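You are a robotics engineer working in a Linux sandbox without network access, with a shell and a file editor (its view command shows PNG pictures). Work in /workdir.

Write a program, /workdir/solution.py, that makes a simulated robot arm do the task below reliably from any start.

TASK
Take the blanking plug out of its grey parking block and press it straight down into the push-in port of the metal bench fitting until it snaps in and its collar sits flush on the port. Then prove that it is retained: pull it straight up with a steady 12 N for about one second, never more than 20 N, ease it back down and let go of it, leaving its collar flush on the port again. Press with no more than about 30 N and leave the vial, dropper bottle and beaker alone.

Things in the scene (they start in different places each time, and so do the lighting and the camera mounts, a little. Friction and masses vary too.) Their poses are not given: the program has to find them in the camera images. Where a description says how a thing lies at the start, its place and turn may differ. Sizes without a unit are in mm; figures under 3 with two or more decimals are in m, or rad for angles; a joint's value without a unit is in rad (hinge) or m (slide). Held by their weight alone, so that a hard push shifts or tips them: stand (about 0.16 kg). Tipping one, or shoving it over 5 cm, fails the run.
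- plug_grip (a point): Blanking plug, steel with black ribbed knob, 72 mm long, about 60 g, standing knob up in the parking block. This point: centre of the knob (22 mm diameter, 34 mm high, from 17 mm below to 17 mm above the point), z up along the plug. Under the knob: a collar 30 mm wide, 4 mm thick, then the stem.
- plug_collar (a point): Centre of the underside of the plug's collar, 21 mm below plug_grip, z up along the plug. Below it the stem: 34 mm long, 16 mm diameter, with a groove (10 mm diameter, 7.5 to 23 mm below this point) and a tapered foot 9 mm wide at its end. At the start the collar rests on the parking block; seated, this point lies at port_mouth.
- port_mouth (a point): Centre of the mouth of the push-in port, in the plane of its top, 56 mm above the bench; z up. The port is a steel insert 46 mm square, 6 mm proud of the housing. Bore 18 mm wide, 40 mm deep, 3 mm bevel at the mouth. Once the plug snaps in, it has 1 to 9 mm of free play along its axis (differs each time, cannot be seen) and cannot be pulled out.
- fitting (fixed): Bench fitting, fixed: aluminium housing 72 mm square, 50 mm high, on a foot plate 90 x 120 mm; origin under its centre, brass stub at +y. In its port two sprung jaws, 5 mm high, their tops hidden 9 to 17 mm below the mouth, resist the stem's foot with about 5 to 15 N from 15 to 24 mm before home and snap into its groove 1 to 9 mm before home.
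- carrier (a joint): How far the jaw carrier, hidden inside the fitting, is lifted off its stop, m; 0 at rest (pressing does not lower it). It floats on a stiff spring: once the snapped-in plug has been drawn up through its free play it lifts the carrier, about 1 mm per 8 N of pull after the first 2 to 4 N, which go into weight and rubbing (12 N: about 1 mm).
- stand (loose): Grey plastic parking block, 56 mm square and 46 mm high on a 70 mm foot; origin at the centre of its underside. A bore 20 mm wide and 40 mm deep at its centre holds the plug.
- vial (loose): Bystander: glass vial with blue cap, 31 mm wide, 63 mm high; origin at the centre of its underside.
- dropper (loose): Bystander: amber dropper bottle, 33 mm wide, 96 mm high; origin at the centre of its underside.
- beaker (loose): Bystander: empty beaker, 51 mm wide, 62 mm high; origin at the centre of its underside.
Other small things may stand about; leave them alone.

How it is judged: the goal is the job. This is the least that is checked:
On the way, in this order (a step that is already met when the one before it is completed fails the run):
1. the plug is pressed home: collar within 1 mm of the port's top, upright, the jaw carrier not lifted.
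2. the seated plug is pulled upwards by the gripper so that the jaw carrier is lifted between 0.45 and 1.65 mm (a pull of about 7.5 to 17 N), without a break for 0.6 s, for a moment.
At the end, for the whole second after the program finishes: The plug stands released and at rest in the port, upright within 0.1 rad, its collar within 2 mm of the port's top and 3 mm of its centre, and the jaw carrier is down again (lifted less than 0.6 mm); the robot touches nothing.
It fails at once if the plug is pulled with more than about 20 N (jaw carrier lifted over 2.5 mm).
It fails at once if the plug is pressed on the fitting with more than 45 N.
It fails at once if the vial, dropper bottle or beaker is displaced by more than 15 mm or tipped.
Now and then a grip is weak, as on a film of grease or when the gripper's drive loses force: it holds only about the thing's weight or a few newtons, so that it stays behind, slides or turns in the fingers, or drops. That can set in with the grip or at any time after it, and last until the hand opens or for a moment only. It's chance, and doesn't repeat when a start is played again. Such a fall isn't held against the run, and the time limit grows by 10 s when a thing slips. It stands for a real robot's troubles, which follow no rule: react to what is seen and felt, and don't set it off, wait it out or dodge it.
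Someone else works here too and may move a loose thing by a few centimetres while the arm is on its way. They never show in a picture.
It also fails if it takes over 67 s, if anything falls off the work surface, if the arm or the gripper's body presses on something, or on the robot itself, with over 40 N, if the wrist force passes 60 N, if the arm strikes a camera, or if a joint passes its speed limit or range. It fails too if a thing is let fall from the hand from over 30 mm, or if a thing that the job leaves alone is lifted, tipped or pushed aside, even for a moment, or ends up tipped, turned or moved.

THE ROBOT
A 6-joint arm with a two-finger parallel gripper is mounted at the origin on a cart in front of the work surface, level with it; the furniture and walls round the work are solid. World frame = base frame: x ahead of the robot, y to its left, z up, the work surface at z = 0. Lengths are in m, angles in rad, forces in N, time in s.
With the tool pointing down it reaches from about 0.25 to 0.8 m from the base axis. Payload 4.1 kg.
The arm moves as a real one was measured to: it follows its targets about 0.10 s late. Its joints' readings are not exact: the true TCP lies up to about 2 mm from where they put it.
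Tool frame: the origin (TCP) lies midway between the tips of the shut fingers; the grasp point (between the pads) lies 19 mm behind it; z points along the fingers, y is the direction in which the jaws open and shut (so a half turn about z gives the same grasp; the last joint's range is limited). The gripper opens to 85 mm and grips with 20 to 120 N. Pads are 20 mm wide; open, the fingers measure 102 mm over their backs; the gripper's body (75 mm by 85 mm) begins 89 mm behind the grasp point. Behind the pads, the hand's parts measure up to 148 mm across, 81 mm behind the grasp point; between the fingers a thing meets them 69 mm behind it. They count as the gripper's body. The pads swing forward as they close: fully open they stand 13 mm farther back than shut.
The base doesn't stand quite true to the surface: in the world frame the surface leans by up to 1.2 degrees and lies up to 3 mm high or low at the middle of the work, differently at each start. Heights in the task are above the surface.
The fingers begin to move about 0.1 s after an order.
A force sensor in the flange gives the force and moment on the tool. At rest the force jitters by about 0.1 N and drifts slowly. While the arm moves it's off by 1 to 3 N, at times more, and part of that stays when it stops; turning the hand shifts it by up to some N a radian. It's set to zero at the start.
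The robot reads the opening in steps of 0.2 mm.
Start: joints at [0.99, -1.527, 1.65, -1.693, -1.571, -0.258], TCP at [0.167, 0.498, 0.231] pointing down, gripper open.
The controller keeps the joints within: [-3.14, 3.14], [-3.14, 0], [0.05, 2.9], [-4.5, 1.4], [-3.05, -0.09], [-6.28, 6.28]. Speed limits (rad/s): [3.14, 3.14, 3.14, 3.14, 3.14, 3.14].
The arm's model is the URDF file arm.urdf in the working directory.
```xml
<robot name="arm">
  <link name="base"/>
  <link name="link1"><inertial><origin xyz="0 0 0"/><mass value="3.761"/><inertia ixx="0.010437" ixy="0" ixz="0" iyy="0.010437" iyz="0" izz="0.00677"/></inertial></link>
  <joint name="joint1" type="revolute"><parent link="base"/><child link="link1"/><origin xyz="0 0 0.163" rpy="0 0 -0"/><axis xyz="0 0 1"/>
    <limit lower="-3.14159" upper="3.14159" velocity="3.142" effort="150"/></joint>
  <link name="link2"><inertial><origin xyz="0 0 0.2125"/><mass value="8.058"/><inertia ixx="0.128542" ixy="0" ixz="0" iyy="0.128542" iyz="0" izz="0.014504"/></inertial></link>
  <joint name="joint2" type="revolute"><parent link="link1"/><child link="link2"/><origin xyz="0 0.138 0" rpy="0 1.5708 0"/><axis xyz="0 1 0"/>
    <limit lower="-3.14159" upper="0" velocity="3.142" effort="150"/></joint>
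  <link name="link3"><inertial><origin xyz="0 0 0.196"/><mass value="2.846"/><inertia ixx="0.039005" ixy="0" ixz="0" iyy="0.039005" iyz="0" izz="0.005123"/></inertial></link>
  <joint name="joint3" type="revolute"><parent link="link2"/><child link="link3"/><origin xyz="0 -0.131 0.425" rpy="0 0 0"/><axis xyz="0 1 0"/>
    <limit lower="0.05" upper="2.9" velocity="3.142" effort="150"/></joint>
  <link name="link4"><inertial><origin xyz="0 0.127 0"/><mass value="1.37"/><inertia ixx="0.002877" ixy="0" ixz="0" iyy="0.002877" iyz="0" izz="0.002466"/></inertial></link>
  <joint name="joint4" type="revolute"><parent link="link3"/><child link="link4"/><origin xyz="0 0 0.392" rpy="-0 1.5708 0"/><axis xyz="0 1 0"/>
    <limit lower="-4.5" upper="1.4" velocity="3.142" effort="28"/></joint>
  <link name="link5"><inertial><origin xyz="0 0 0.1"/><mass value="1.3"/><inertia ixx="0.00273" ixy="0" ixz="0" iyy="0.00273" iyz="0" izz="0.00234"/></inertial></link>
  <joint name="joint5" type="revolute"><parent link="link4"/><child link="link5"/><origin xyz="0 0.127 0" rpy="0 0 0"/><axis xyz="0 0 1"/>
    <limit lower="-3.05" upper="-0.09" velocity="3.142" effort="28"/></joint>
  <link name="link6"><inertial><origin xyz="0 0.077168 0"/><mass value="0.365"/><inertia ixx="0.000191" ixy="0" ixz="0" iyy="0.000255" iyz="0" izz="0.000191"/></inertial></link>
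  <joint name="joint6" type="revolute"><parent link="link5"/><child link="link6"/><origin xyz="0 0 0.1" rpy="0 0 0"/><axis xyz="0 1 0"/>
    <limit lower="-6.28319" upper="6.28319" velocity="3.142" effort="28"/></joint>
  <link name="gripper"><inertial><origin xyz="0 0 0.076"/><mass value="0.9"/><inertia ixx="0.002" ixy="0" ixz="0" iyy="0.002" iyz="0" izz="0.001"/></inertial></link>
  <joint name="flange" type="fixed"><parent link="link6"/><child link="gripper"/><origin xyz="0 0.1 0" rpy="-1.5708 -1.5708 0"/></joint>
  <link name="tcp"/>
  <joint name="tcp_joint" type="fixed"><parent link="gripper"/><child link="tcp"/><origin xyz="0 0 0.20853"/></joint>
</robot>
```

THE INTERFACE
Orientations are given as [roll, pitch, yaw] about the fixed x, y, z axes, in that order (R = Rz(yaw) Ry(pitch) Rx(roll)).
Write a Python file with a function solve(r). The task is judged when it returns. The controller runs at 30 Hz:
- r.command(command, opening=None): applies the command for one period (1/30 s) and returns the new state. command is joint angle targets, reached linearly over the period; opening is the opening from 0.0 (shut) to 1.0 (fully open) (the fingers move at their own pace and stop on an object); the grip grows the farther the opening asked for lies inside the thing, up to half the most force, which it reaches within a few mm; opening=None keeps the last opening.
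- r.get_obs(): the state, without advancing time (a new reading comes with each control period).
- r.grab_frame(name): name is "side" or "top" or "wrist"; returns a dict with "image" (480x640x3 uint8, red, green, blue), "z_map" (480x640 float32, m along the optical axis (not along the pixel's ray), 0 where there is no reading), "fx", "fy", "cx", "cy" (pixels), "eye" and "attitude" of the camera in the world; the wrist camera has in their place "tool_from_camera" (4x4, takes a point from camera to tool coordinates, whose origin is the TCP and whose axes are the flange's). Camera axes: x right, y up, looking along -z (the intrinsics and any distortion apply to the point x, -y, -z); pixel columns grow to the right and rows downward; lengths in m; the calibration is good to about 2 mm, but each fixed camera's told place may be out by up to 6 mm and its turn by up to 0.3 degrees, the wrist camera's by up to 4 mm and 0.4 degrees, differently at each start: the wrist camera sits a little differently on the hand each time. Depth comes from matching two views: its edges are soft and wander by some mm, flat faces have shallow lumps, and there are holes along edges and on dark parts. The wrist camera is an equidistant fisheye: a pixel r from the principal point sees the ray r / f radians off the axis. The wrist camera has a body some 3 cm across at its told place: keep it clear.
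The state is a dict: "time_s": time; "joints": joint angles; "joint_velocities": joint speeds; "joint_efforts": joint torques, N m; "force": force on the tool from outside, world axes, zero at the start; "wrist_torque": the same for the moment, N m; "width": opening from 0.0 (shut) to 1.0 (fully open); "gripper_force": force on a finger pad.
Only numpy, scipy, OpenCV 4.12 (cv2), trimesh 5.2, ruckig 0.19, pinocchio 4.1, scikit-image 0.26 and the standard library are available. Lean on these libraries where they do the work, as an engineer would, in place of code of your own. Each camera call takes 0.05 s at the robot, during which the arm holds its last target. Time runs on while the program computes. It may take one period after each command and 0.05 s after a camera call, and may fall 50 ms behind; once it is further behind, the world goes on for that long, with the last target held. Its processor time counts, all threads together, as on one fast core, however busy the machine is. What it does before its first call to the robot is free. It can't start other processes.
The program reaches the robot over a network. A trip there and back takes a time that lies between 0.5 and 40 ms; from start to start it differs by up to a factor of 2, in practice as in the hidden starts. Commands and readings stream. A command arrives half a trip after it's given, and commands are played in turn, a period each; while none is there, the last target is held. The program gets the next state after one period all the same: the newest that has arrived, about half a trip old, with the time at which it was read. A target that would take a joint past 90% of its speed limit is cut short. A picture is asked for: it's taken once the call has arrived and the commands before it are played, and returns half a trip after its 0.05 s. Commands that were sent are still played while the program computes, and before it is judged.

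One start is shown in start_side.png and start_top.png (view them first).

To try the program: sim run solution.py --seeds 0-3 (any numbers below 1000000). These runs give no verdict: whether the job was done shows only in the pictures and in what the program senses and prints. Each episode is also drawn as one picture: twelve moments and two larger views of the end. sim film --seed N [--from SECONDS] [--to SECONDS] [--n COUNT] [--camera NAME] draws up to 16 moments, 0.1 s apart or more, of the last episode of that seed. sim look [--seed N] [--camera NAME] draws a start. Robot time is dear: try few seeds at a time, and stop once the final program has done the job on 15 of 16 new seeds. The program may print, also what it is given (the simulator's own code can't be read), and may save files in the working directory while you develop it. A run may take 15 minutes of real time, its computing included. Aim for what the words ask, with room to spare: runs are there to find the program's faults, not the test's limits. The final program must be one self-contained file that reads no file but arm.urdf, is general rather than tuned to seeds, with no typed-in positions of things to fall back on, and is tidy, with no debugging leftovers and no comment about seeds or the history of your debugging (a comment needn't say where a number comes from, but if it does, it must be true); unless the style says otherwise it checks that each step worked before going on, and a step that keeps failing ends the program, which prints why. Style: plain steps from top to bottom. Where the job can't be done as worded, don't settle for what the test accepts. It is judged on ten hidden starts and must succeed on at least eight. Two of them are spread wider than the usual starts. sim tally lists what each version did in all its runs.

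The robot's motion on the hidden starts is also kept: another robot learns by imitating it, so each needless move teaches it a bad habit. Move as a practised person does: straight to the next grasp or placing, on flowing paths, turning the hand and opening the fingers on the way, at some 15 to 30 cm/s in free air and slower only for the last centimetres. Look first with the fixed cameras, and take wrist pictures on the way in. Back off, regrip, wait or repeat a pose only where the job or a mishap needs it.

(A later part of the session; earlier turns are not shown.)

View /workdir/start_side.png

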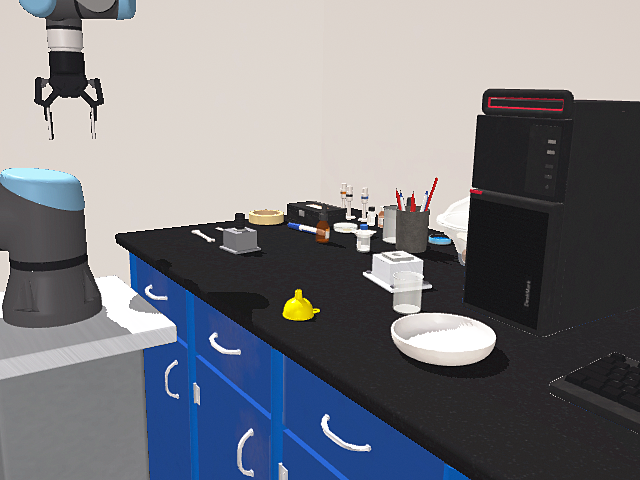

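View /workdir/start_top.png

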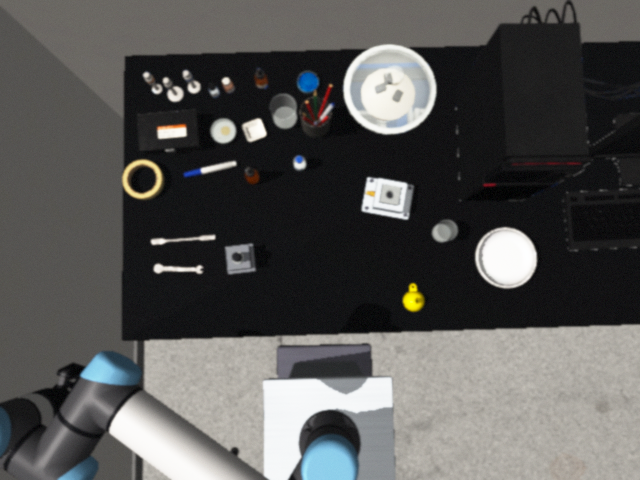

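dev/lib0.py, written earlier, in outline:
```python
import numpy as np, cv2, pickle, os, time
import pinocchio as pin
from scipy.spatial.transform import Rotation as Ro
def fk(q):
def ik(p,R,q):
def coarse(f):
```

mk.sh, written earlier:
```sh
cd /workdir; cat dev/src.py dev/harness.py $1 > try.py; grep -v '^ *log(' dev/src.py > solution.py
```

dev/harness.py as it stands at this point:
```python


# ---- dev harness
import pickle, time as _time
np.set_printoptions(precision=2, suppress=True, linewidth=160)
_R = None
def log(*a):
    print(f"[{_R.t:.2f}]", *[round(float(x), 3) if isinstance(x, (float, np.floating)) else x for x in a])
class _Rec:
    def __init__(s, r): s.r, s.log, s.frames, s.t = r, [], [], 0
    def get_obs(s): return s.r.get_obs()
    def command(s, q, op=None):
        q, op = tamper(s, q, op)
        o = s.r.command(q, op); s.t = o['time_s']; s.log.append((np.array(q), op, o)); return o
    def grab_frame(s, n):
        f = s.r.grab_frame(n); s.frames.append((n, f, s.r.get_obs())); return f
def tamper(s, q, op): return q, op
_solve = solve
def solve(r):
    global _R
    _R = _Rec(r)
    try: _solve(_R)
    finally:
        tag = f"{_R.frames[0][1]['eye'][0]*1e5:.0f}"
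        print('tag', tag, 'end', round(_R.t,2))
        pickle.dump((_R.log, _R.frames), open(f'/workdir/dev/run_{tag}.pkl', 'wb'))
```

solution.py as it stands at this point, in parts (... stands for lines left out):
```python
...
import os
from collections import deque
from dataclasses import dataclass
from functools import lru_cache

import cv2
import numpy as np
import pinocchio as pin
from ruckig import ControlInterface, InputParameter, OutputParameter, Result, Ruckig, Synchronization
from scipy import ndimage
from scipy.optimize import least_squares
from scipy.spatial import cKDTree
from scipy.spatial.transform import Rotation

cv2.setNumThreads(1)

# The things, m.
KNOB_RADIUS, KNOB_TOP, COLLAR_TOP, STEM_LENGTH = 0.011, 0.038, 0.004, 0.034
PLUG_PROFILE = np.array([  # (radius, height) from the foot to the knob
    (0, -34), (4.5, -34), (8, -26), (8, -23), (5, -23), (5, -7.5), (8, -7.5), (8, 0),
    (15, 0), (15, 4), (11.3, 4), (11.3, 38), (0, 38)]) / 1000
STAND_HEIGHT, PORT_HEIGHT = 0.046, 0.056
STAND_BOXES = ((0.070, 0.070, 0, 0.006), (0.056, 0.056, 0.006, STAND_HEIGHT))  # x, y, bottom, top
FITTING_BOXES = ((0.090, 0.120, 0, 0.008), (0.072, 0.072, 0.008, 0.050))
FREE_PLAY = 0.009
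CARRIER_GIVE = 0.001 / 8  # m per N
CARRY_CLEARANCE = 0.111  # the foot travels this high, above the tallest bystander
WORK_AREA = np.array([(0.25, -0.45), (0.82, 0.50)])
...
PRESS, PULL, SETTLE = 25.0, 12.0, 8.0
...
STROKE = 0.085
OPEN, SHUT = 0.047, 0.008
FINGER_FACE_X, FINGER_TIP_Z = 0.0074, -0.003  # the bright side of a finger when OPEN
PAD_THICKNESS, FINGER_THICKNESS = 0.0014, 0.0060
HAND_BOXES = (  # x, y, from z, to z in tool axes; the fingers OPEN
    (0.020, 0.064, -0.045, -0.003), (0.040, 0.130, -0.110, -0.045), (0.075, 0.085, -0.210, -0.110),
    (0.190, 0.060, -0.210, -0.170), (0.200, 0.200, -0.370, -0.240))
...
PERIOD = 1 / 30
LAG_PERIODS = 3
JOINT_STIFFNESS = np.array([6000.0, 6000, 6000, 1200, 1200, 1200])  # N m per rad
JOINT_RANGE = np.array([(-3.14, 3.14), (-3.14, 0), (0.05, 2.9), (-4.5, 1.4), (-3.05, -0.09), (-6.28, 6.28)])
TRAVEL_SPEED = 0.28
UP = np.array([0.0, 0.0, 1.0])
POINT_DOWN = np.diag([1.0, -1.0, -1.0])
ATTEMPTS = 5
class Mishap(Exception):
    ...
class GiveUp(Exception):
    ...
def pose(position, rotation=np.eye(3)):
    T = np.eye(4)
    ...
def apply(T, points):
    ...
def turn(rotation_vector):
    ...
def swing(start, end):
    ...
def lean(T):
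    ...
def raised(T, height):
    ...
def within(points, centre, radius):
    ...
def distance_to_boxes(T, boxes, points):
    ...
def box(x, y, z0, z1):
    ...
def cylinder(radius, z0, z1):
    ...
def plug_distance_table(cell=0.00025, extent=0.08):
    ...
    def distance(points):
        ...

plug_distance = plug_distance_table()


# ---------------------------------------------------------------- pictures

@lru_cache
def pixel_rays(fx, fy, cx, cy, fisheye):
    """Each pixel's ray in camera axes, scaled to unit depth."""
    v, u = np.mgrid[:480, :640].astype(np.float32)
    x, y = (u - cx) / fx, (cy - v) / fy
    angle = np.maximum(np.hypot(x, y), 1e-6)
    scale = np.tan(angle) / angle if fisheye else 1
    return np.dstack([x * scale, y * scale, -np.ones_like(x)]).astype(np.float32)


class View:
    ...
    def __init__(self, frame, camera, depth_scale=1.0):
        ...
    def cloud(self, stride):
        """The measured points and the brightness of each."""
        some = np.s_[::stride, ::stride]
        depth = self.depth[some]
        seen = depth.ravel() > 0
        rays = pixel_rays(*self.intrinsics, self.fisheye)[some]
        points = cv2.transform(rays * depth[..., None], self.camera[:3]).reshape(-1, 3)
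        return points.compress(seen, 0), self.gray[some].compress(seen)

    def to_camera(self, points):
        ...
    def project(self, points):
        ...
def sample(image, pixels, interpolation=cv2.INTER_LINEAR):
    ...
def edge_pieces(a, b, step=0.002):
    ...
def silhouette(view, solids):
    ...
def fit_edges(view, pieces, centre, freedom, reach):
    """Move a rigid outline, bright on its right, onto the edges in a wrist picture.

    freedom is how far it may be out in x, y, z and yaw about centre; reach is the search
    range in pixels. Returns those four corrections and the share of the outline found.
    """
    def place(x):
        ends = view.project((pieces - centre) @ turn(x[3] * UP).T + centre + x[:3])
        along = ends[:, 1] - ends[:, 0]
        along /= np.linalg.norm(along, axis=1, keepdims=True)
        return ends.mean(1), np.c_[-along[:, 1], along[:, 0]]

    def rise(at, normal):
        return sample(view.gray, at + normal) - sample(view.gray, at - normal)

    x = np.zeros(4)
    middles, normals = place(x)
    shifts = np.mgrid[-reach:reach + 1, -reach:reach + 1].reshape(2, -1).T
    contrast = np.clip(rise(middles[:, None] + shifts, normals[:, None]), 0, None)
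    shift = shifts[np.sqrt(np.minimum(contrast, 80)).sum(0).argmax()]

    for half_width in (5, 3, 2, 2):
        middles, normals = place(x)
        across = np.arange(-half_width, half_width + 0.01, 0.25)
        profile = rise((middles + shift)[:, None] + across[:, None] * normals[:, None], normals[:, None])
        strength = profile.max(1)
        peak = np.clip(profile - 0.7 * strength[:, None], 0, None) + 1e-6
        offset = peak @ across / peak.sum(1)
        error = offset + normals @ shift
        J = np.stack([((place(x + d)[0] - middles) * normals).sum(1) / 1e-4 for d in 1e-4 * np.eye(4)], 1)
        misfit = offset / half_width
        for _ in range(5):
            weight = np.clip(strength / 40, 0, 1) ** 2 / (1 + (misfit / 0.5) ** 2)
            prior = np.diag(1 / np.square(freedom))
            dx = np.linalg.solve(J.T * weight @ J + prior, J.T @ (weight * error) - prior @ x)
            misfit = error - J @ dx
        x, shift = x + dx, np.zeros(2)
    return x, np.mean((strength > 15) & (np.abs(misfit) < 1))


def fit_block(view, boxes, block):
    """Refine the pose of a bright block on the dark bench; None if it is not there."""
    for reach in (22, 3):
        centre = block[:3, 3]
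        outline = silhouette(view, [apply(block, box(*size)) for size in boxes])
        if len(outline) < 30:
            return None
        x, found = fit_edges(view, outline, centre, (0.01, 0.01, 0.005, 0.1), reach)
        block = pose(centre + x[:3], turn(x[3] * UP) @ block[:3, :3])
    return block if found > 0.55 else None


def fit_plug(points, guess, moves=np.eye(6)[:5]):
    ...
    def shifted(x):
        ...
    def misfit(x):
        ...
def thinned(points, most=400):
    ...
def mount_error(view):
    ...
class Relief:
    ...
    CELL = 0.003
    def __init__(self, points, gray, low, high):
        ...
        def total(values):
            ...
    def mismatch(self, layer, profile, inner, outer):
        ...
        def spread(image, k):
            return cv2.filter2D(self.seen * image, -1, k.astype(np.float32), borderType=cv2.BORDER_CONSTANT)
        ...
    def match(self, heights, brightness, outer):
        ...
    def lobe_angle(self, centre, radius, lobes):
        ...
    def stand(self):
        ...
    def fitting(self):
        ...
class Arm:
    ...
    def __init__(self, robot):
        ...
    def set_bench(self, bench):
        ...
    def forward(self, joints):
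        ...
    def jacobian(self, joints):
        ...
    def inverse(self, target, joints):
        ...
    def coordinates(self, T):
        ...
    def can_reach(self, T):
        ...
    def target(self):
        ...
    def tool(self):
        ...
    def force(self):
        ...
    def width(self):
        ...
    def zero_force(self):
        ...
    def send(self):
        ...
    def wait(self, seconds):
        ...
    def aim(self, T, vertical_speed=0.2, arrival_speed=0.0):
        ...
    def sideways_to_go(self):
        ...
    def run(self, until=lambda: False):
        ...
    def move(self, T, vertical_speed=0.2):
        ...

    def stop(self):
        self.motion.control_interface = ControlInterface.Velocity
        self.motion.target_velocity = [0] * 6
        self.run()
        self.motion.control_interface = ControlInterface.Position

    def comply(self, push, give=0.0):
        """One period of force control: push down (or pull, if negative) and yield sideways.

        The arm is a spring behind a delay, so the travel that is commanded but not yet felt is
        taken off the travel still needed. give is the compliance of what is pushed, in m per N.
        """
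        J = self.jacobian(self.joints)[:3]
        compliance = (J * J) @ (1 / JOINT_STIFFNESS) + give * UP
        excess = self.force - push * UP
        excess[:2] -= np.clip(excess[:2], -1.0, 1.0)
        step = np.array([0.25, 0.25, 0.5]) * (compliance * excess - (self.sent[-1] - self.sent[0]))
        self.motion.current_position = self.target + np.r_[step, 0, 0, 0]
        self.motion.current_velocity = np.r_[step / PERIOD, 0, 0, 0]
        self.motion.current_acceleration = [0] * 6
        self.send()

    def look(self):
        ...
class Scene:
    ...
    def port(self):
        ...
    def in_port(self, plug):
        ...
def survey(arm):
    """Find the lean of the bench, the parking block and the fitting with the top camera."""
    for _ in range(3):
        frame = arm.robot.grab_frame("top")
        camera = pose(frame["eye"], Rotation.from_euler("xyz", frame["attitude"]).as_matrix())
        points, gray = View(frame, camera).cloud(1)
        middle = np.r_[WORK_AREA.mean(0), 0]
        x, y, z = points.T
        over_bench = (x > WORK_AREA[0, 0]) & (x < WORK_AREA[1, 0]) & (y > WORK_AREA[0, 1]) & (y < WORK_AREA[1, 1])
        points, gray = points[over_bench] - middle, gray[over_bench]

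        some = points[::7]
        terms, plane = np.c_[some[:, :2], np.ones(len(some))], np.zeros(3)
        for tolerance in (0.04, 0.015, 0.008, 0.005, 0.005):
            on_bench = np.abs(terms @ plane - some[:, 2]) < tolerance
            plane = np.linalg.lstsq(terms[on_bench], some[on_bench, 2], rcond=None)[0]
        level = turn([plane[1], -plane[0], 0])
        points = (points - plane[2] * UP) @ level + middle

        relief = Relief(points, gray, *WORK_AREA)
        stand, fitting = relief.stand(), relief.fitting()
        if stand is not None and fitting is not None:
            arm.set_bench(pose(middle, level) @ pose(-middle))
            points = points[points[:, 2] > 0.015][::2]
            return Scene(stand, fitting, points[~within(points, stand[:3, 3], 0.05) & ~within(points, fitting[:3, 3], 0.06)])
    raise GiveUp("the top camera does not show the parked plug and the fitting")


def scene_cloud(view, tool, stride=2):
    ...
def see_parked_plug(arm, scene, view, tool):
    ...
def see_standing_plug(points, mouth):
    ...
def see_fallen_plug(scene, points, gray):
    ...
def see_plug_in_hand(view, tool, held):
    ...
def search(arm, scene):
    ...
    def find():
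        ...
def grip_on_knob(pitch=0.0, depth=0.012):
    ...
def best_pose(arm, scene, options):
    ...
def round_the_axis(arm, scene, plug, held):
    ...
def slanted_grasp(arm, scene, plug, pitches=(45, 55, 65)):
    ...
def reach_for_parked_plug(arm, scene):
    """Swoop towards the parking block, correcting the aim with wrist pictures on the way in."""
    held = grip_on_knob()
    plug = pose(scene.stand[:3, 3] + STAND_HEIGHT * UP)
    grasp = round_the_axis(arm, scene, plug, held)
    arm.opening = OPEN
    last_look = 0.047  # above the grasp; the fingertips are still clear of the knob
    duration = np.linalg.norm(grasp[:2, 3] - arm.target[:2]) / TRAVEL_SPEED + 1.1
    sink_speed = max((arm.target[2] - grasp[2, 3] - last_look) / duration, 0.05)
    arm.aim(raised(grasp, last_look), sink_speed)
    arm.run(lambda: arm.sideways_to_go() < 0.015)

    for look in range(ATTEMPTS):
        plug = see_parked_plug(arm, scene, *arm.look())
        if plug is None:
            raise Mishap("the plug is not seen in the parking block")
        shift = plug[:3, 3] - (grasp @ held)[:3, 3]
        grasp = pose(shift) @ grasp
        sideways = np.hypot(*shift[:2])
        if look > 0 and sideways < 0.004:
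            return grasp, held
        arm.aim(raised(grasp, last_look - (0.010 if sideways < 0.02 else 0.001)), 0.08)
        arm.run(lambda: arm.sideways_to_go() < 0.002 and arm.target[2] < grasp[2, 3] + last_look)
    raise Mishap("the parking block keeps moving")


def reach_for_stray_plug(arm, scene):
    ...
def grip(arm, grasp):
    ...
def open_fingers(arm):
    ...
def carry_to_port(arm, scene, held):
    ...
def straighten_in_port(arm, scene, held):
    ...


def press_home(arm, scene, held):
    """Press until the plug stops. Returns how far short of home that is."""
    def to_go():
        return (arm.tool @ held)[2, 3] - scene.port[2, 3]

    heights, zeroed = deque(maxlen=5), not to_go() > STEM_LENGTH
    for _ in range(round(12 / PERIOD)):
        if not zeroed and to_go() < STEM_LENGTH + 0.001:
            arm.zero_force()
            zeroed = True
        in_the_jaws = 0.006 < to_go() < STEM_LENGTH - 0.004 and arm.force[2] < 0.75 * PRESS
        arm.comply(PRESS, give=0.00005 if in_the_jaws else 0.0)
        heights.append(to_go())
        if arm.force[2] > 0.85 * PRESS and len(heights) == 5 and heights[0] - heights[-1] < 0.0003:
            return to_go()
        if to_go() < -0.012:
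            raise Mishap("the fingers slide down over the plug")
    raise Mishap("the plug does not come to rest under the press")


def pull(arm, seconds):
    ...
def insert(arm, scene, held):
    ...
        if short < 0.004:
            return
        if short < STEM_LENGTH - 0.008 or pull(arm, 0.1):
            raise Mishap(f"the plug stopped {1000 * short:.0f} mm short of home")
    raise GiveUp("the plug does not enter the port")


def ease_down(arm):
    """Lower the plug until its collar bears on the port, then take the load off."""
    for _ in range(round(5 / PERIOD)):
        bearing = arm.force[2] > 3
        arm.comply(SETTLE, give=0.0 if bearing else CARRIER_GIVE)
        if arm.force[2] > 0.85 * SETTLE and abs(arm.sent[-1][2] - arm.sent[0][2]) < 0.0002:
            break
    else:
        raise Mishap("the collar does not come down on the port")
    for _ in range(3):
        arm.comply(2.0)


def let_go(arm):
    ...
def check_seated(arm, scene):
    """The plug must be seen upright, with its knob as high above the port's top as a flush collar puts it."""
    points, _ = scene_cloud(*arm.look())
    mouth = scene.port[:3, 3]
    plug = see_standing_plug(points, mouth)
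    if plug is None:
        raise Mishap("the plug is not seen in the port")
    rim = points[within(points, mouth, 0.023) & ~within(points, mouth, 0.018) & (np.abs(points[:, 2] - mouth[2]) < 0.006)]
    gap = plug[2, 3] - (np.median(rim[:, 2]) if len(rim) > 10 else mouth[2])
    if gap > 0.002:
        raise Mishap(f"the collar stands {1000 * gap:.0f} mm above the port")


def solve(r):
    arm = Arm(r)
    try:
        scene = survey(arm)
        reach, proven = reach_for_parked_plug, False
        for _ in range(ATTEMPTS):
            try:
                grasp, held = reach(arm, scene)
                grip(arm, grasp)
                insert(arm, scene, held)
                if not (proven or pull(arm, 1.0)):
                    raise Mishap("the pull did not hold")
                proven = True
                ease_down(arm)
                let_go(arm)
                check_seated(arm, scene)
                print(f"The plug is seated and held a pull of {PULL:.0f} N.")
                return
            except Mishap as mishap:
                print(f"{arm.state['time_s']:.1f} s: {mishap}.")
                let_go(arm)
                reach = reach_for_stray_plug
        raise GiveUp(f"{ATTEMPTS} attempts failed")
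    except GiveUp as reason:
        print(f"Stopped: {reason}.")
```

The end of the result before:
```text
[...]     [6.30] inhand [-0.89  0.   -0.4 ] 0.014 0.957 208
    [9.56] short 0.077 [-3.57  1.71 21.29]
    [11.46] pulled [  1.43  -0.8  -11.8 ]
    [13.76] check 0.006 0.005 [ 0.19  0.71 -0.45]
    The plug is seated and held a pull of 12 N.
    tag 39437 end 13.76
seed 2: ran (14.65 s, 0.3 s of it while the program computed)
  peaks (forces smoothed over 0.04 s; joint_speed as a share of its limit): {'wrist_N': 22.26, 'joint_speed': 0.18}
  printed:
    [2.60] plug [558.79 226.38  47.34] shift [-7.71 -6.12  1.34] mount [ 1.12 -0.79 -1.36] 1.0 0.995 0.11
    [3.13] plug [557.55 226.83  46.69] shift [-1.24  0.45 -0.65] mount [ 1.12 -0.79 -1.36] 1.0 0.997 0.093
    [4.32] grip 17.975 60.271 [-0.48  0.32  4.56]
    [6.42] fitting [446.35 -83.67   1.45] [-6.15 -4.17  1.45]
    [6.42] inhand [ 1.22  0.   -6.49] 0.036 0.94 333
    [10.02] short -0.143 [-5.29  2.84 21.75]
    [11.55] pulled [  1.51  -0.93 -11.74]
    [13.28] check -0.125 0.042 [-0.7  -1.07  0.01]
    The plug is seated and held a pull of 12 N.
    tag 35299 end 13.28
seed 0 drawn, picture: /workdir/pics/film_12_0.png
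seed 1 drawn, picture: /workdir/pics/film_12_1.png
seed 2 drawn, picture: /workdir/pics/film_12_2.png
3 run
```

```bash
cd /workdir; cat > dev/plot.py <<'E'
import sys;sys.path.insert(0,'dev')
from lib0 import *
rows=[]
for tag in sys.argv[1:]:
    L,fr=pickle.load(open(f'dev/run_{tag}.pkl','rb'))
    t=np.array([o['time_s'] for _,_,o in L]);P=np.array([fk(o['joints'])[:3,3] for _,_,o in L]);C=np.array([fk(q)[:3,3] for q,_,o in L]);Fo=np.array([o['force'] for *_,o in L])
    w=np.array([o['width']*85 for *_,o in L]);g=np.array([o['gripper_force'] for *_,o in L])
    sp=np.r_[0,np.linalg.norm(np.diff(P,axis=0),axis=1)/np.maximum(np.diff(t),1e-3)]
    im=np.full((520,1800,3),255,'u1');X=t/t[-1]*1750+40
    def pl(y,c): cv2.polylines(im,[np.c_[X,y].astype('i4')],False,c,1,cv2.LINE_AA)
    for f in(-20,-12,0,10,20,30): cv2.line(im,(0,160-5*f),(1800,160-5*f),(220,220,220));cv2.putText(im,str(f),(0,160-5*f),0,.4,(0,0,0))
    for s in range(int(t[-1])+1): x=int(s/t[-1]*1750+40);cv2.line(im,(x,0),(x,520),(230,230,230));cv2.putText(im,str(s),(x,515),0,.4,(0,0,0))
    for k,c in enumerate([(0,0,255),(0,160,0),(255,0,0)]):pl(160-5*Fo[:,k],c)
    pl(510-(P[:,2]-.04)*1500,(0,0,0));pl(510-sp*600,(200,0,200));pl(510-w*2,(0,160,200));pl(510-g,(160,160,0))
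    cv2.putText(im,tag+' F xyz=rgb; z black, speed magenta, width, grip',(50,15),0,.5,(0,0,0))
    rows.append(im)
cv2.imwrite('dev/a.png',np.vstack(rows))
E
python3 dev/plot.py 37234 39437 35299
```

View /workdir/dev/a.png

View /workdir/pics/film_12_2.png

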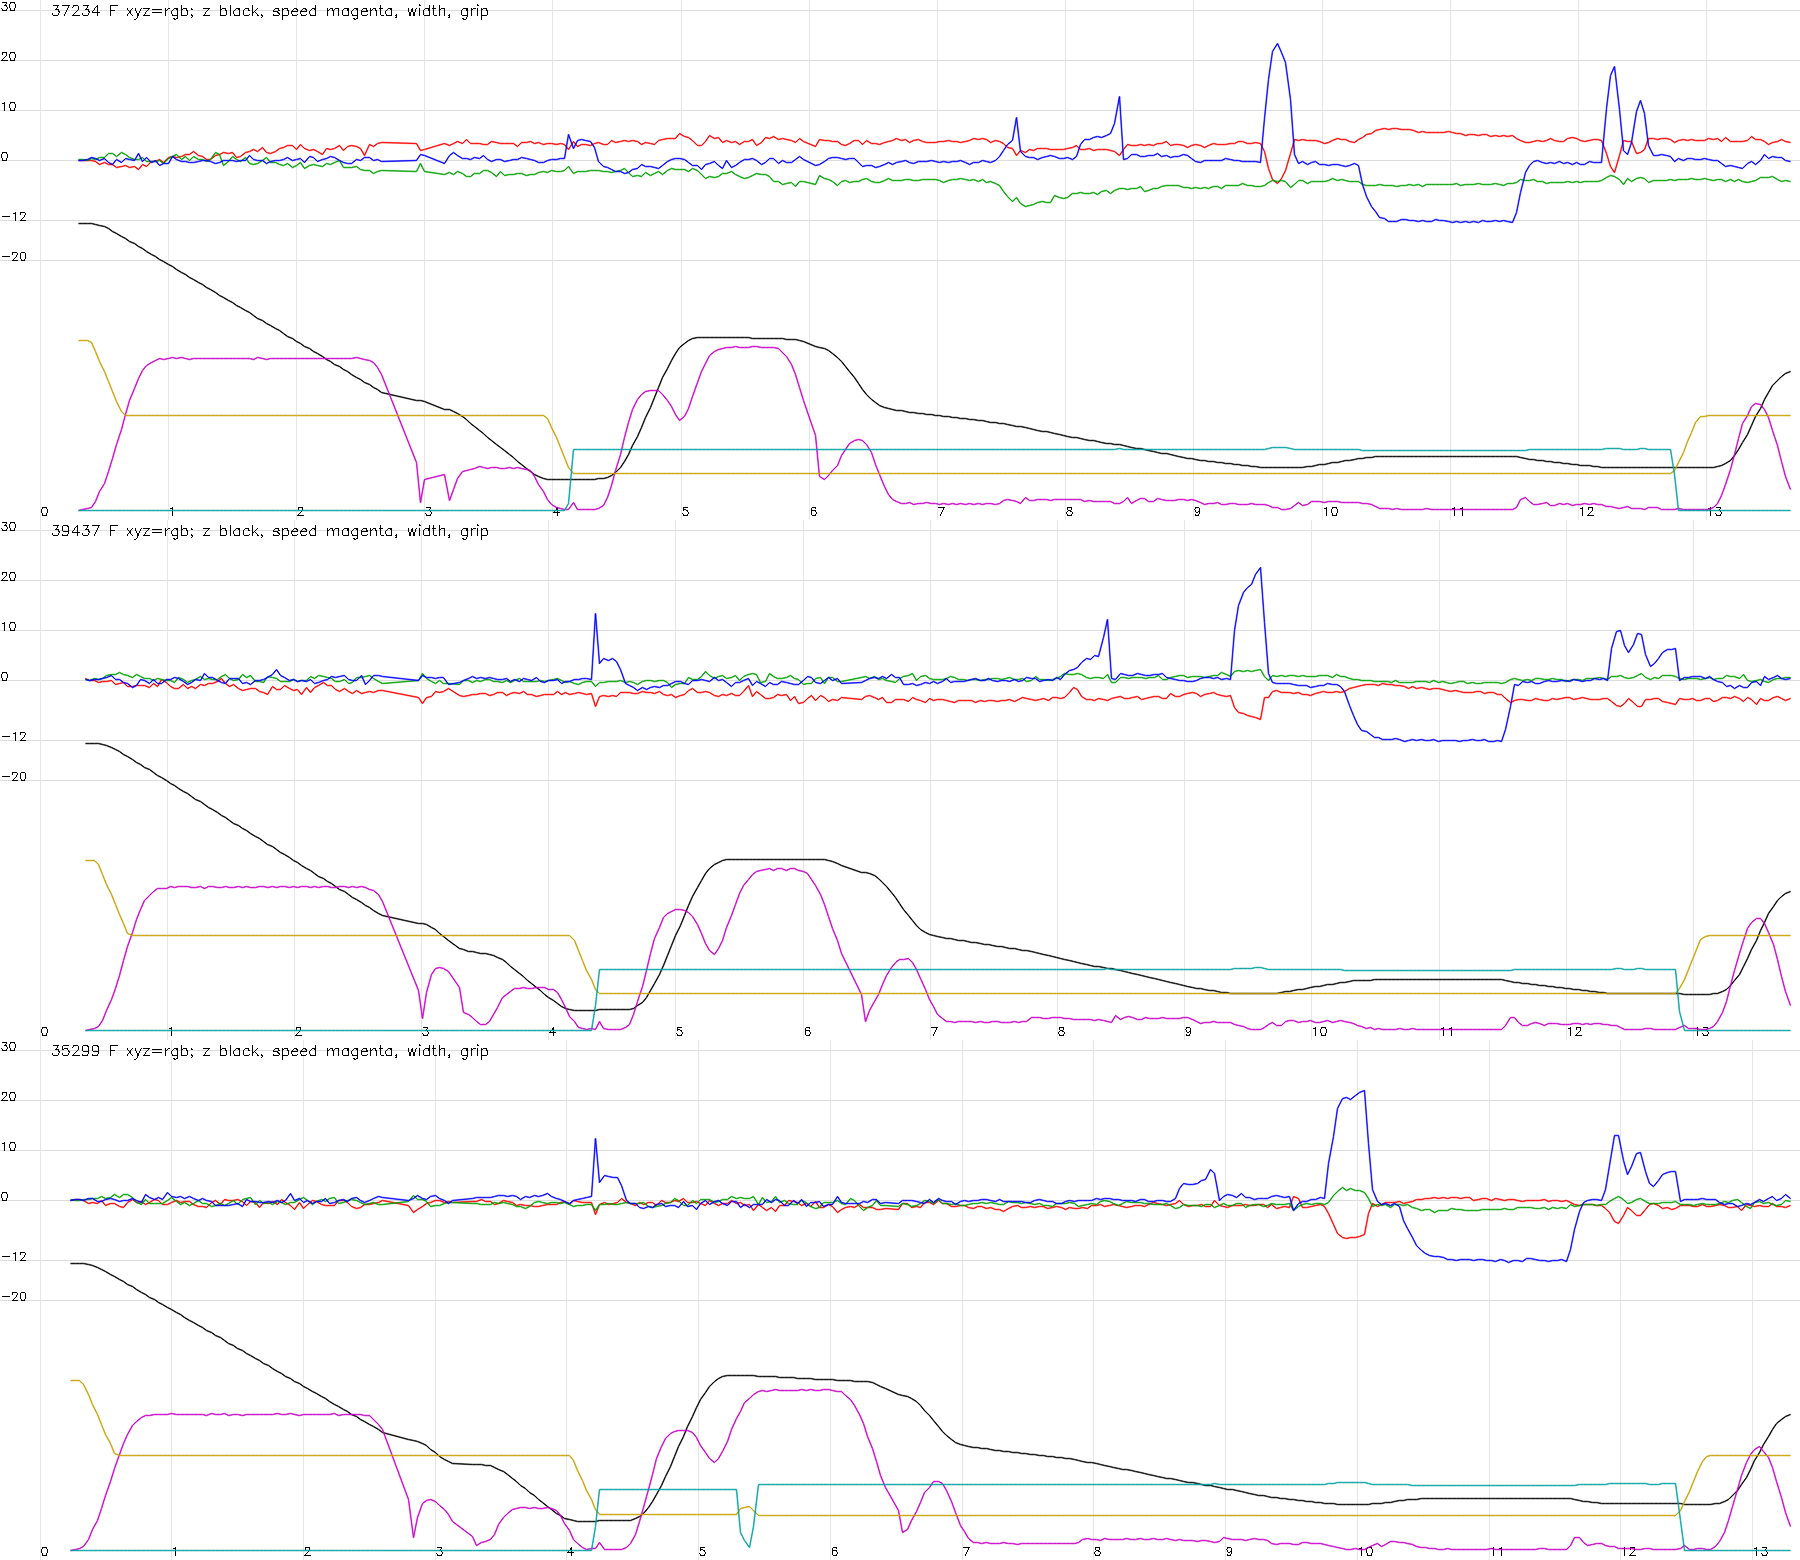

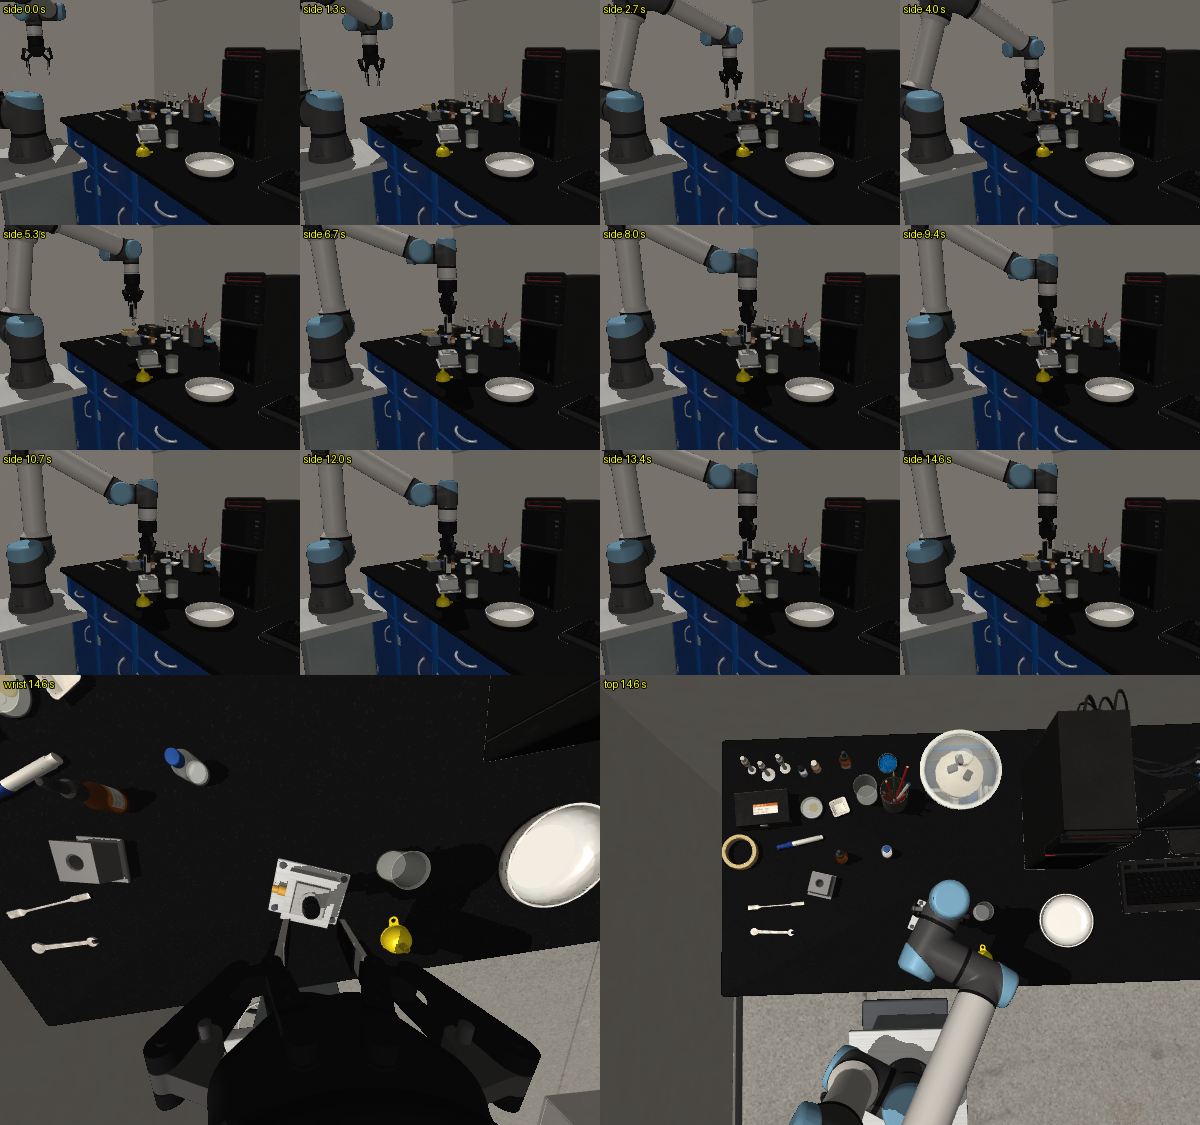

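```bash
cd /workdir; cat > dev/replay.py <<'E'
import sys,pickle,cProfile,pstats,numpy as np
sys.path.insert(0,'/workdir')
import importlib;m=importlib.import_module('try')
L,fr=pickle.load(open(f'dev/run_{sys.argv[1]}.pkl','rb'))
class R:
    i=0;j=0;t=0;o=L[0][2]
    def get_obs(s):return s.o
    def command(s,q,op=None):
        s.o=L[min(s.i,len(L)-1)][2];s.i+=1;s.t=s.o['time_s'];return s.o
    def grab_frame(s,n):
        _,f,s.o=fr[s.j];s.j+=1;return f
r=R();m._R=r
p=cProfile.Profile();p.enable()
try:m._solve(r)
except IndexError: print('out of frames')
p.disable();pstats.Stats(p).sort_stats('cumtime').print_stats('try.py',32)
E
OMP_NUM_THREADS=1 OPENBLAS_NUM_THREADS=1 python3 dev/replay.py 37234 | cut -c1-130
```

```text
[2.67] plug [602.93 188.45  49.17] shift [-2.57  0.95  3.17] mount [ 0.32 -1.39  0.58] 1.0 1.013 0.111
[3.00] plug [603.21 187.91  49.47] shift [ 0.28 -0.54  0.29] mount [ 0.32 -1.39  0.58] 1.0 1.012 0.105
[4.22] grip 18.189 60.311 [-0.03 -0.04  4.1 ]
[5.96] fitting [424.4  -10.43   4.18] [-4.1   0.07  4.18]
[5.96] inhand [-1.02  0.   -0.35] 0.017 0.928 391
[9.68] short -0.574 [-7.32  0.09 21.87]
[11.45] pulled [  1.04  -0.85 -11.91]
[13.65] check 0.083 0.024 [-2.8  -0.79 -0.86]
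The plug is seated and held a pull of 12 N.
         135335 function calls (135203 primitive calls) in 1.008 seconds

   Ordered by: cumulative time
   List reduced from 483 to 92 due to restriction <'try.py'>
   List reduced from 92 to 32 due to restriction <32>

   ncalls  tottime  percall  cumtime  percall filename:lineno(function)
        1    0.000    0.000    1.007    1.007 /workdir/try.py:966(solve)
        4    0.001    0.000    0.456    0.114 /workdir/try.py:328(match)
        8    0.006    0.001    0.455    0.057 /workdir/try.py:314(mismatch)
       32    0.002    0.000    0.447    0.014 /workdir/try.py:322(spread)
        1    0.013    0.013    0.437    0.437 /workdir/try.py:533(survey)
        1    0.000    0.000    0.324    0.324 /workdir/try.py:746(reach_for_parked_plug)
        3    0.000    0.000    0.267    0.089 /workdir/try.py:342(stand)
        2    0.001    0.000    0.245    0.122 /workdir/try.py:568(see_parked_plug)
        1    0.000    0.000    0.198    0.198 /workdir/try.py:347(fitting)
        1    0.000    0.000    0.170    0.170 /workdir/try.py:909(insert)
        3    0.000    0.000    0.165    0.055 /workdir/try.py:246(fit_block)
        9    0.026    0.003    0.164    0.018 /workdir/try.py:206(fit_edges)
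        1    0.000    0.000    0.137    0.137 /workdir/try.py:837(carry_to_port)
      389    0.005    0.000    0.095    0.000 /workdir/try.py:436(send)
      413    0.023    0.000    0.094    0.000 /workdir/try.py:389(inverse)
       45    0.026    0.001    0.077    0.002 /workdir/try.py:218(rise)
        2    0.001    0.000    0.063    0.031 /workdir/try.py:717(round_the_axis)
       11    0.001    0.000    0.063    0.006 /workdir/try.py:465(run)
        2    0.002    0.001    0.060    0.030 /workdir/try.py:702(best_pose)
      176    0.007    0.000    0.056    0.000 /workdir/try.py:484(comply)
        5    0.007    0.001    0.052    0.010 /workdir/try.py:156(cloud)
       98    0.001    0.000    0.052    0.001 /workdir/try.py:177(sample)
       24    0.011    0.000    0.045    0.002 /workdir/try.py:102(distance_to_boxes)
      189    0.011    0.000    0.043    0.000 /workdir/try.py:212(place)
        2    0.011    0.005    0.038    0.019 /workdir/try.py:136(pixel_rays)
        8    0.011    0.001    0.035    0.004 /workdir/try.py:188(silhouette)
        1    0.001    0.001    0.033    0.033 /workdir/try.py:876(press_home)
        2    0.000    0.000    0.027    0.013 /workdir/try.py:258(fit_plug)
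        3    0.001    0.000    0.027    0.009 /workdir/try.py:561(scene_cloud)
        1    0.001    0.001    0.023    0.023 /workdir/try.py:646(see_plug_in_hand)
        1    0.000    0.000    0.021    0.021 /workdir/try.py:952(check_seated)
      223    0.008    0.000    0.020    0.000 /workdir/try.py:168(project)
```

```bash
cd /workdir; cat > dev/ed.py <<'E'
def edit(*pairs):
    s=open('/workdir/dev/src.py').read()
    for a,b in pairs:
        assert s.count(a)==1,(s.count(a),a)
        s=s.replace(a,b)
    open('/workdir/dev/src.py','w').write(s)
E
cat > dev/e1.py <<'E'
from ed import edit
edit(("from scipy.spatial import","from scipy.signal import fftconvolve\nfrom scipy.spatial import"),
('''            return cv2.filter2D(self.seen * image, -1, k.astype(np.float32), borderType=cv2.BORDER_CONSTANT)''',
'''            return fftconvolve(self.seen * image, k.astype(np.float32), "same")'''),
('''def pixel_rays(fx, fy, cx, cy, fisheye):
    """Each pixel's ray in camera axes, scaled to unit depth."""
    v, u = np.mgrid[:480, :640].astype(np.float32)''','''def pixel_rays(fx, fy, cx, cy, fisheye, stride):
    """Each pixel's ray in camera axes, scaled to unit depth."""
    v, u = np.mgrid[:480:stride, :640:stride].astype(np.float32)'''),
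("self.fisheye)[some]","self.fisheye, stride)"),
('''np.mgrid[-reach:reach + 1, -reach:reach + 1].reshape(2, -1).T
    contrast = np.clip(rise(middles[:, None] + shifts, normals[:, None]), 0, None)''','''np.mgrid[-reach:reach + 1:2, -reach:reach + 1:2].reshape(2, -1).T
    contrast = np.clip(rise(middles[::2, None] + shifts, normals[::2, None]), 0, None)'''),
("for reach in (22, 3):","for reach in (22, 2):"),
('''    if len(outline) < 30:''' if 0 else "[::2]\n            return Scene","[::4]\n            return Scene"),
# approach
('''    last_look = 0.047  # above the grasp; the fingertips are still clear of the knob
    duration = np.linalg.norm(grasp[:2, 3] - arm.target[:2]) / TRAVEL_SPEED + 1.1
    sink_speed = max((arm.target[2] - grasp[2, 3] - last_look) / duration, 0.05)
    arm.aim(raised(grasp, last_look), sink_speed)
    arm.run(lambda: arm.sideways_to_go() < 0.015)

    for look in range(ATTEMPTS):
''','''    first_look, last_look = 0.085, 0.045  # above the grasp; the fingertips are still clear of the knob
    duration = np.linalg.norm(grasp[:2, 3] - arm.target[:2]) / TRAVEL_SPEED + 0.3
    arm.aim(raised(grasp, last_look), max((arm.target[2] - grasp[2, 3] - first_look) / duration, 0.03))
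    arm.run(lambda: arm.sideways_to_go() < 0.006)

    for look in range(ATTEMPTS):
'''),
('''        arm.aim(raised(grasp, last_look - (0.010 if sideways < 0.02 else 0.001)), 0.08)
        arm.run(lambda: arm.sideways_to_go() < 0.002 and arm.target[2] < grasp[2, 3] + last_look)
''','''        arm.aim(raised(grasp, last_look - 0.008), 0.08)
        arm.run(lambda: arm.sideways_to_go() < 0.001 and arm.target[2] < grasp[2, 3] + last_look)
'''),
("def comply(self, push, give=0.0):","def comply(self, push, give=0.0, haste=1.0):"),
('''give is the compliance of what is pushed, in m per N.
''','''give is the compliance of what is pushed, in m per N;
        haste speeds the hand up where no hard stop is near.
'''),
("(compliance * excess -","(haste * compliance * excess -"),
("arm.comply(PRESS, give=0.00005 if in_the_jaws else 0.0)","arm.comply(PRESS, haste=1.5 if in_the_jaws else 1.0)"),
("deque(maxlen=5), not to_go() > STEM_LENGTH","deque(maxlen=7), to_go() < STEM_LENGTH"),
("len(heights) == 5 and","len(heights) == heights.maxlen and"),
('''def ease_down(arm):
    """Lower the plug until its collar bears on the port, then take the load off."""
    for _ in range(round(5 / PERIOD)):
        bearing = arm.force[2] > 3
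        arm.comply(SETTLE, give=0.0 if bearing else CARRIER_GIVE)
''','''def ease_down(arm, home):
    """Lower the plug until its collar bears on the port, then take the load off."""
    for _ in range(round(8 / PERIOD)):
        well_above = arm.target[2] > home + 0.001 and arm.force[2] < 3
        arm.comply(SETTLE, haste=2.5 if well_above else 1.0)
'''),
('''                if not (proven or''','''                home = arm.tool[2, 3]
                if not (proven or'''),
("                ease_down(arm)","                ease_down(arm, home)"),
('''    points, _ = scene_cloud(*arm.look())
    mouth''','''    arm.wait(LAG_PERIODS * PERIOD)
    points, _ = scene_cloud(*arm.look())
    mouth'''),
)
E
(cd dev; python3 e1.py); sh dev/mk.sh; sim run try.py --seeds 3-8
```

```text
seed 3: ran (16.35 s, 0.16 s of it while the program computed)
  peaks (forces smoothed over 0.04 s; joint_speed as a share of its limit): {'wrist_N': 22.74, 'joint_speed': 0.21}
  printed:
    [3.68] plug [634.21 110.13  46.45] shift [-1.29  3.63  0.45] mount [-1.87 -0.37  1.03] 1.0 0.998 0.104
    [4.02] plug [632.97 109.29  46.52] shift [-1.24 -0.84  0.07] mount [-1.87 -0.37  1.03] 1.0 0.999 0.093
    [5.18] grip 17.975 60.485 [-0.57  0.11  3.16]
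    [6.95] fitting [420.03 -37.78  -1.27] [ 0.53  5.72 -1.27]
    [6.95] inhand [ 0.42  0.   -1.04] 0.007 0.971 379
    [10.94] short 1.474 [-4.46  0.58 21.73]
    [12.68] pulled [  1.53  -0.99 -12.13]
    [14.97] check -0.421 0.039 [-0.72  0.6   0.67]
    The plug is seated and held a pull of 12 N.
    tag 34552 end 14.97
seed 4: ran (15.32 s, 0.07 s of it while the program computed)
  peaks (forces smoothed over 0.04 s; joint_speed as a share of its limit): {'wrist_N': 21.54, 'joint_speed': 0.16}
  printed:
    [3.23] plug [564.83 163.55  48.94] shift [ 4.33 -2.95  2.94] mount [-2.66 -0.33 -3.2 ] 0.896 1.003 0.104
    [3.73] plug [564.3  162.9   47.79] shift [-0.54 -0.65 -1.15] mount [-2.64 -0.33 -3.31] 0.99 1.009 0.095
    [4.85] grip 18.189 60.332 [-0.07 -0.28  4.25]
    [6.35] fitting [552.   -15.77   3.68] [ 3.5  -2.27  3.68]
    [6.35] inhand [-0.17  0.   -0.25] 0.01 0.946 205
    [9.68] short -1.765 [-5.52  0.17 21.67]
    [11.52] pulled [  1.36  -0.42 -12.04]
    [13.95] check 0.221 0.02 [-1.42  0.42 -2.18]
    The plug is seated and held a pull of 12 N.
    tag 38993 end 13.95
seed 5: ran (14.5 s, 0.12 s of it while the program computed)
  peaks (forces smoothed over 0.04 s; joint_speed as a share of its limit): {'wrist_N': 21.15, 'joint_speed': 0.17}
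  printed:
    [2.67] plug [455.85 242.79  45.25] shift [-2.65 -1.71 -0.75] mount [-4.57 -1.28 -2.87] 0.896 1.0 0.105
    [3.08] plug [454.97 243.75  46.23] shift [-0.88  0.96  0.98] mount [-4.54 -1.27 -2.56] 0.958 0.997 0.091
    [4.17] grip 18.189 60.005 [-0.81  0.1   5.55]
    [5.77] fitting [498.51  55.59   0.72] [-1.99 -2.91  0.72]
    [5.77] inhand [ 1.05  0.   -0.54] 0.022 0.938 341
    [9.30] short -0.218 [-6.03  0.99 21.89]
    [10.97] pulled [  1.32  -0.19 -12.13]
    [13.13] check -0.021 0.017 [-1.27 -0.14 -0.7 ]
    The plug is seated and held a pull of 12 N.
    tag 34877 end 13.13
seed 6: ran (15.58 s, 0.2 s of it while the program computed)
  peaks (forces smoothed over 0.04 s; joint_speed as a share of its limit): {'wrist_N': 22.07, 'joint_speed': 0.17}
  printed:
    [3.12] plug [511.8  188.16  48.68] shift [-3.7   0.66  2.68] mount [-1.59 -1.48  2.79] 0.958 0.998 0.105
    [3.46] plug [510.71 188.88  49.4 ] shift [-1.09  0.72  0.73] mount [-1.59 -1.48  2.79] 0.958 0.996 0.095
    [4.59] grip 18.189 60.121 [-0.57 -0.46  4.7 ]
    [6.16] fitting [459.19  12.97   3.47] [-2.31 -0.53  3.47]
    [6.16] inhand [ 1.78  0.   -0.71] 0.024 0.937 382
    [9.92] short -0.397 [-6.36  0.92 22.04]
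    [11.75] pulled [  1.3   -0.66 -11.69]
    [14.22] check -0.266 0.018 [ 0.23  0.18 -0.91]
    The plug is seated and held a pull of 12 N.
    tag 37601 end 14.22
seed 7: ran (15.07 s, 0.07 s of it while the program computed)
  peaks (forces smoothed over 0.04 s; joint_speed as a share of its limit): {'wrist_N': 22.14, 'joint_speed': 0.2}
  printed:
    [3.39] plug [584.12 140.66  48.81] shift [-3.38 -1.84  2.81] mount [-1.58  0.73  0.78] 1.0 0.991 0.104
    [3.82] plug [583.91 139.99  48.71] shift [-0.21 -0.67 -0.1 ] mount [-1.58  0.73  0.78] 1.0 0.993 0.095
    [4.94] grip 17.975 60.187 [-0.55  0.2   4.85]
    [6.47] fitting [422.65   4.25   2.98] [-5.85 -6.25  2.98]
    [6.47] inhand [-1.33  0.   -0.9 ] 0.004 0.929 379
    [10.38] short 0.87 [-4.39  1.64 21.99]
    [11.78] pulled [  1.54  -0.96 -11.81]
    [13.71] check -0.242 0.013 [0.07 0.43 0.35]
    The plug is seated and held a pull of 12 N.
    tag 36014 end 13.71
seed 8: ran (14.27 s)
  peaks (forces smoothed over 0.04 s; joint_speed as a share of its limit): {'wrist_N': 22.11, 'joint_speed': 0.18}
  printed:
    [2.52] plug [429.26 200.59  46.98] shift [ 0.76 -1.91  0.98] mount [-0.67  0.99  0.12] 1.0 0.995 0.106
    [2.96] plug [428.07 201.83  47.78] shift [-1.19  1.24  0.8 ] mount [-0.67  0.99  0.12] 1.0 0.993 0.093
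    [4.05] grip 17.975 60.057 [-1.   -0.29  6.47]
    [6.15] fitting [ 580.66 -101.      1.09] [-3.84  5.5   1.09]
    [6.15] inhand [ 0.61  0.   -1.21] 0.014 0.956 367
    [9.15] short 1.248 [-6.68  2.97 21.88]
    [10.82] pulled [  1.07  -0.79 -12.11]
    [12.92] check -0.189 0.05 [-0.4   0.97  0.6 ]
    The plug is seated and held a pull of 12 N.
    tag 35680 end 12.92
seed 3 drawn, picture: /workdir/pics/film_18_3.png
seed 4 drawn, picture: /workdir/pics/film_18_4.png
seed 5 drawn, picture: /workdir/pics/film_18_5.png
seed 6 drawn, picture: /workdir/pics/film_18_6.png
seed 7 drawn, picture: /workdir/pics/film_18_7.png
seed 8 drawn, picture: /workdir/pics/film_18_8.png
6 run
```

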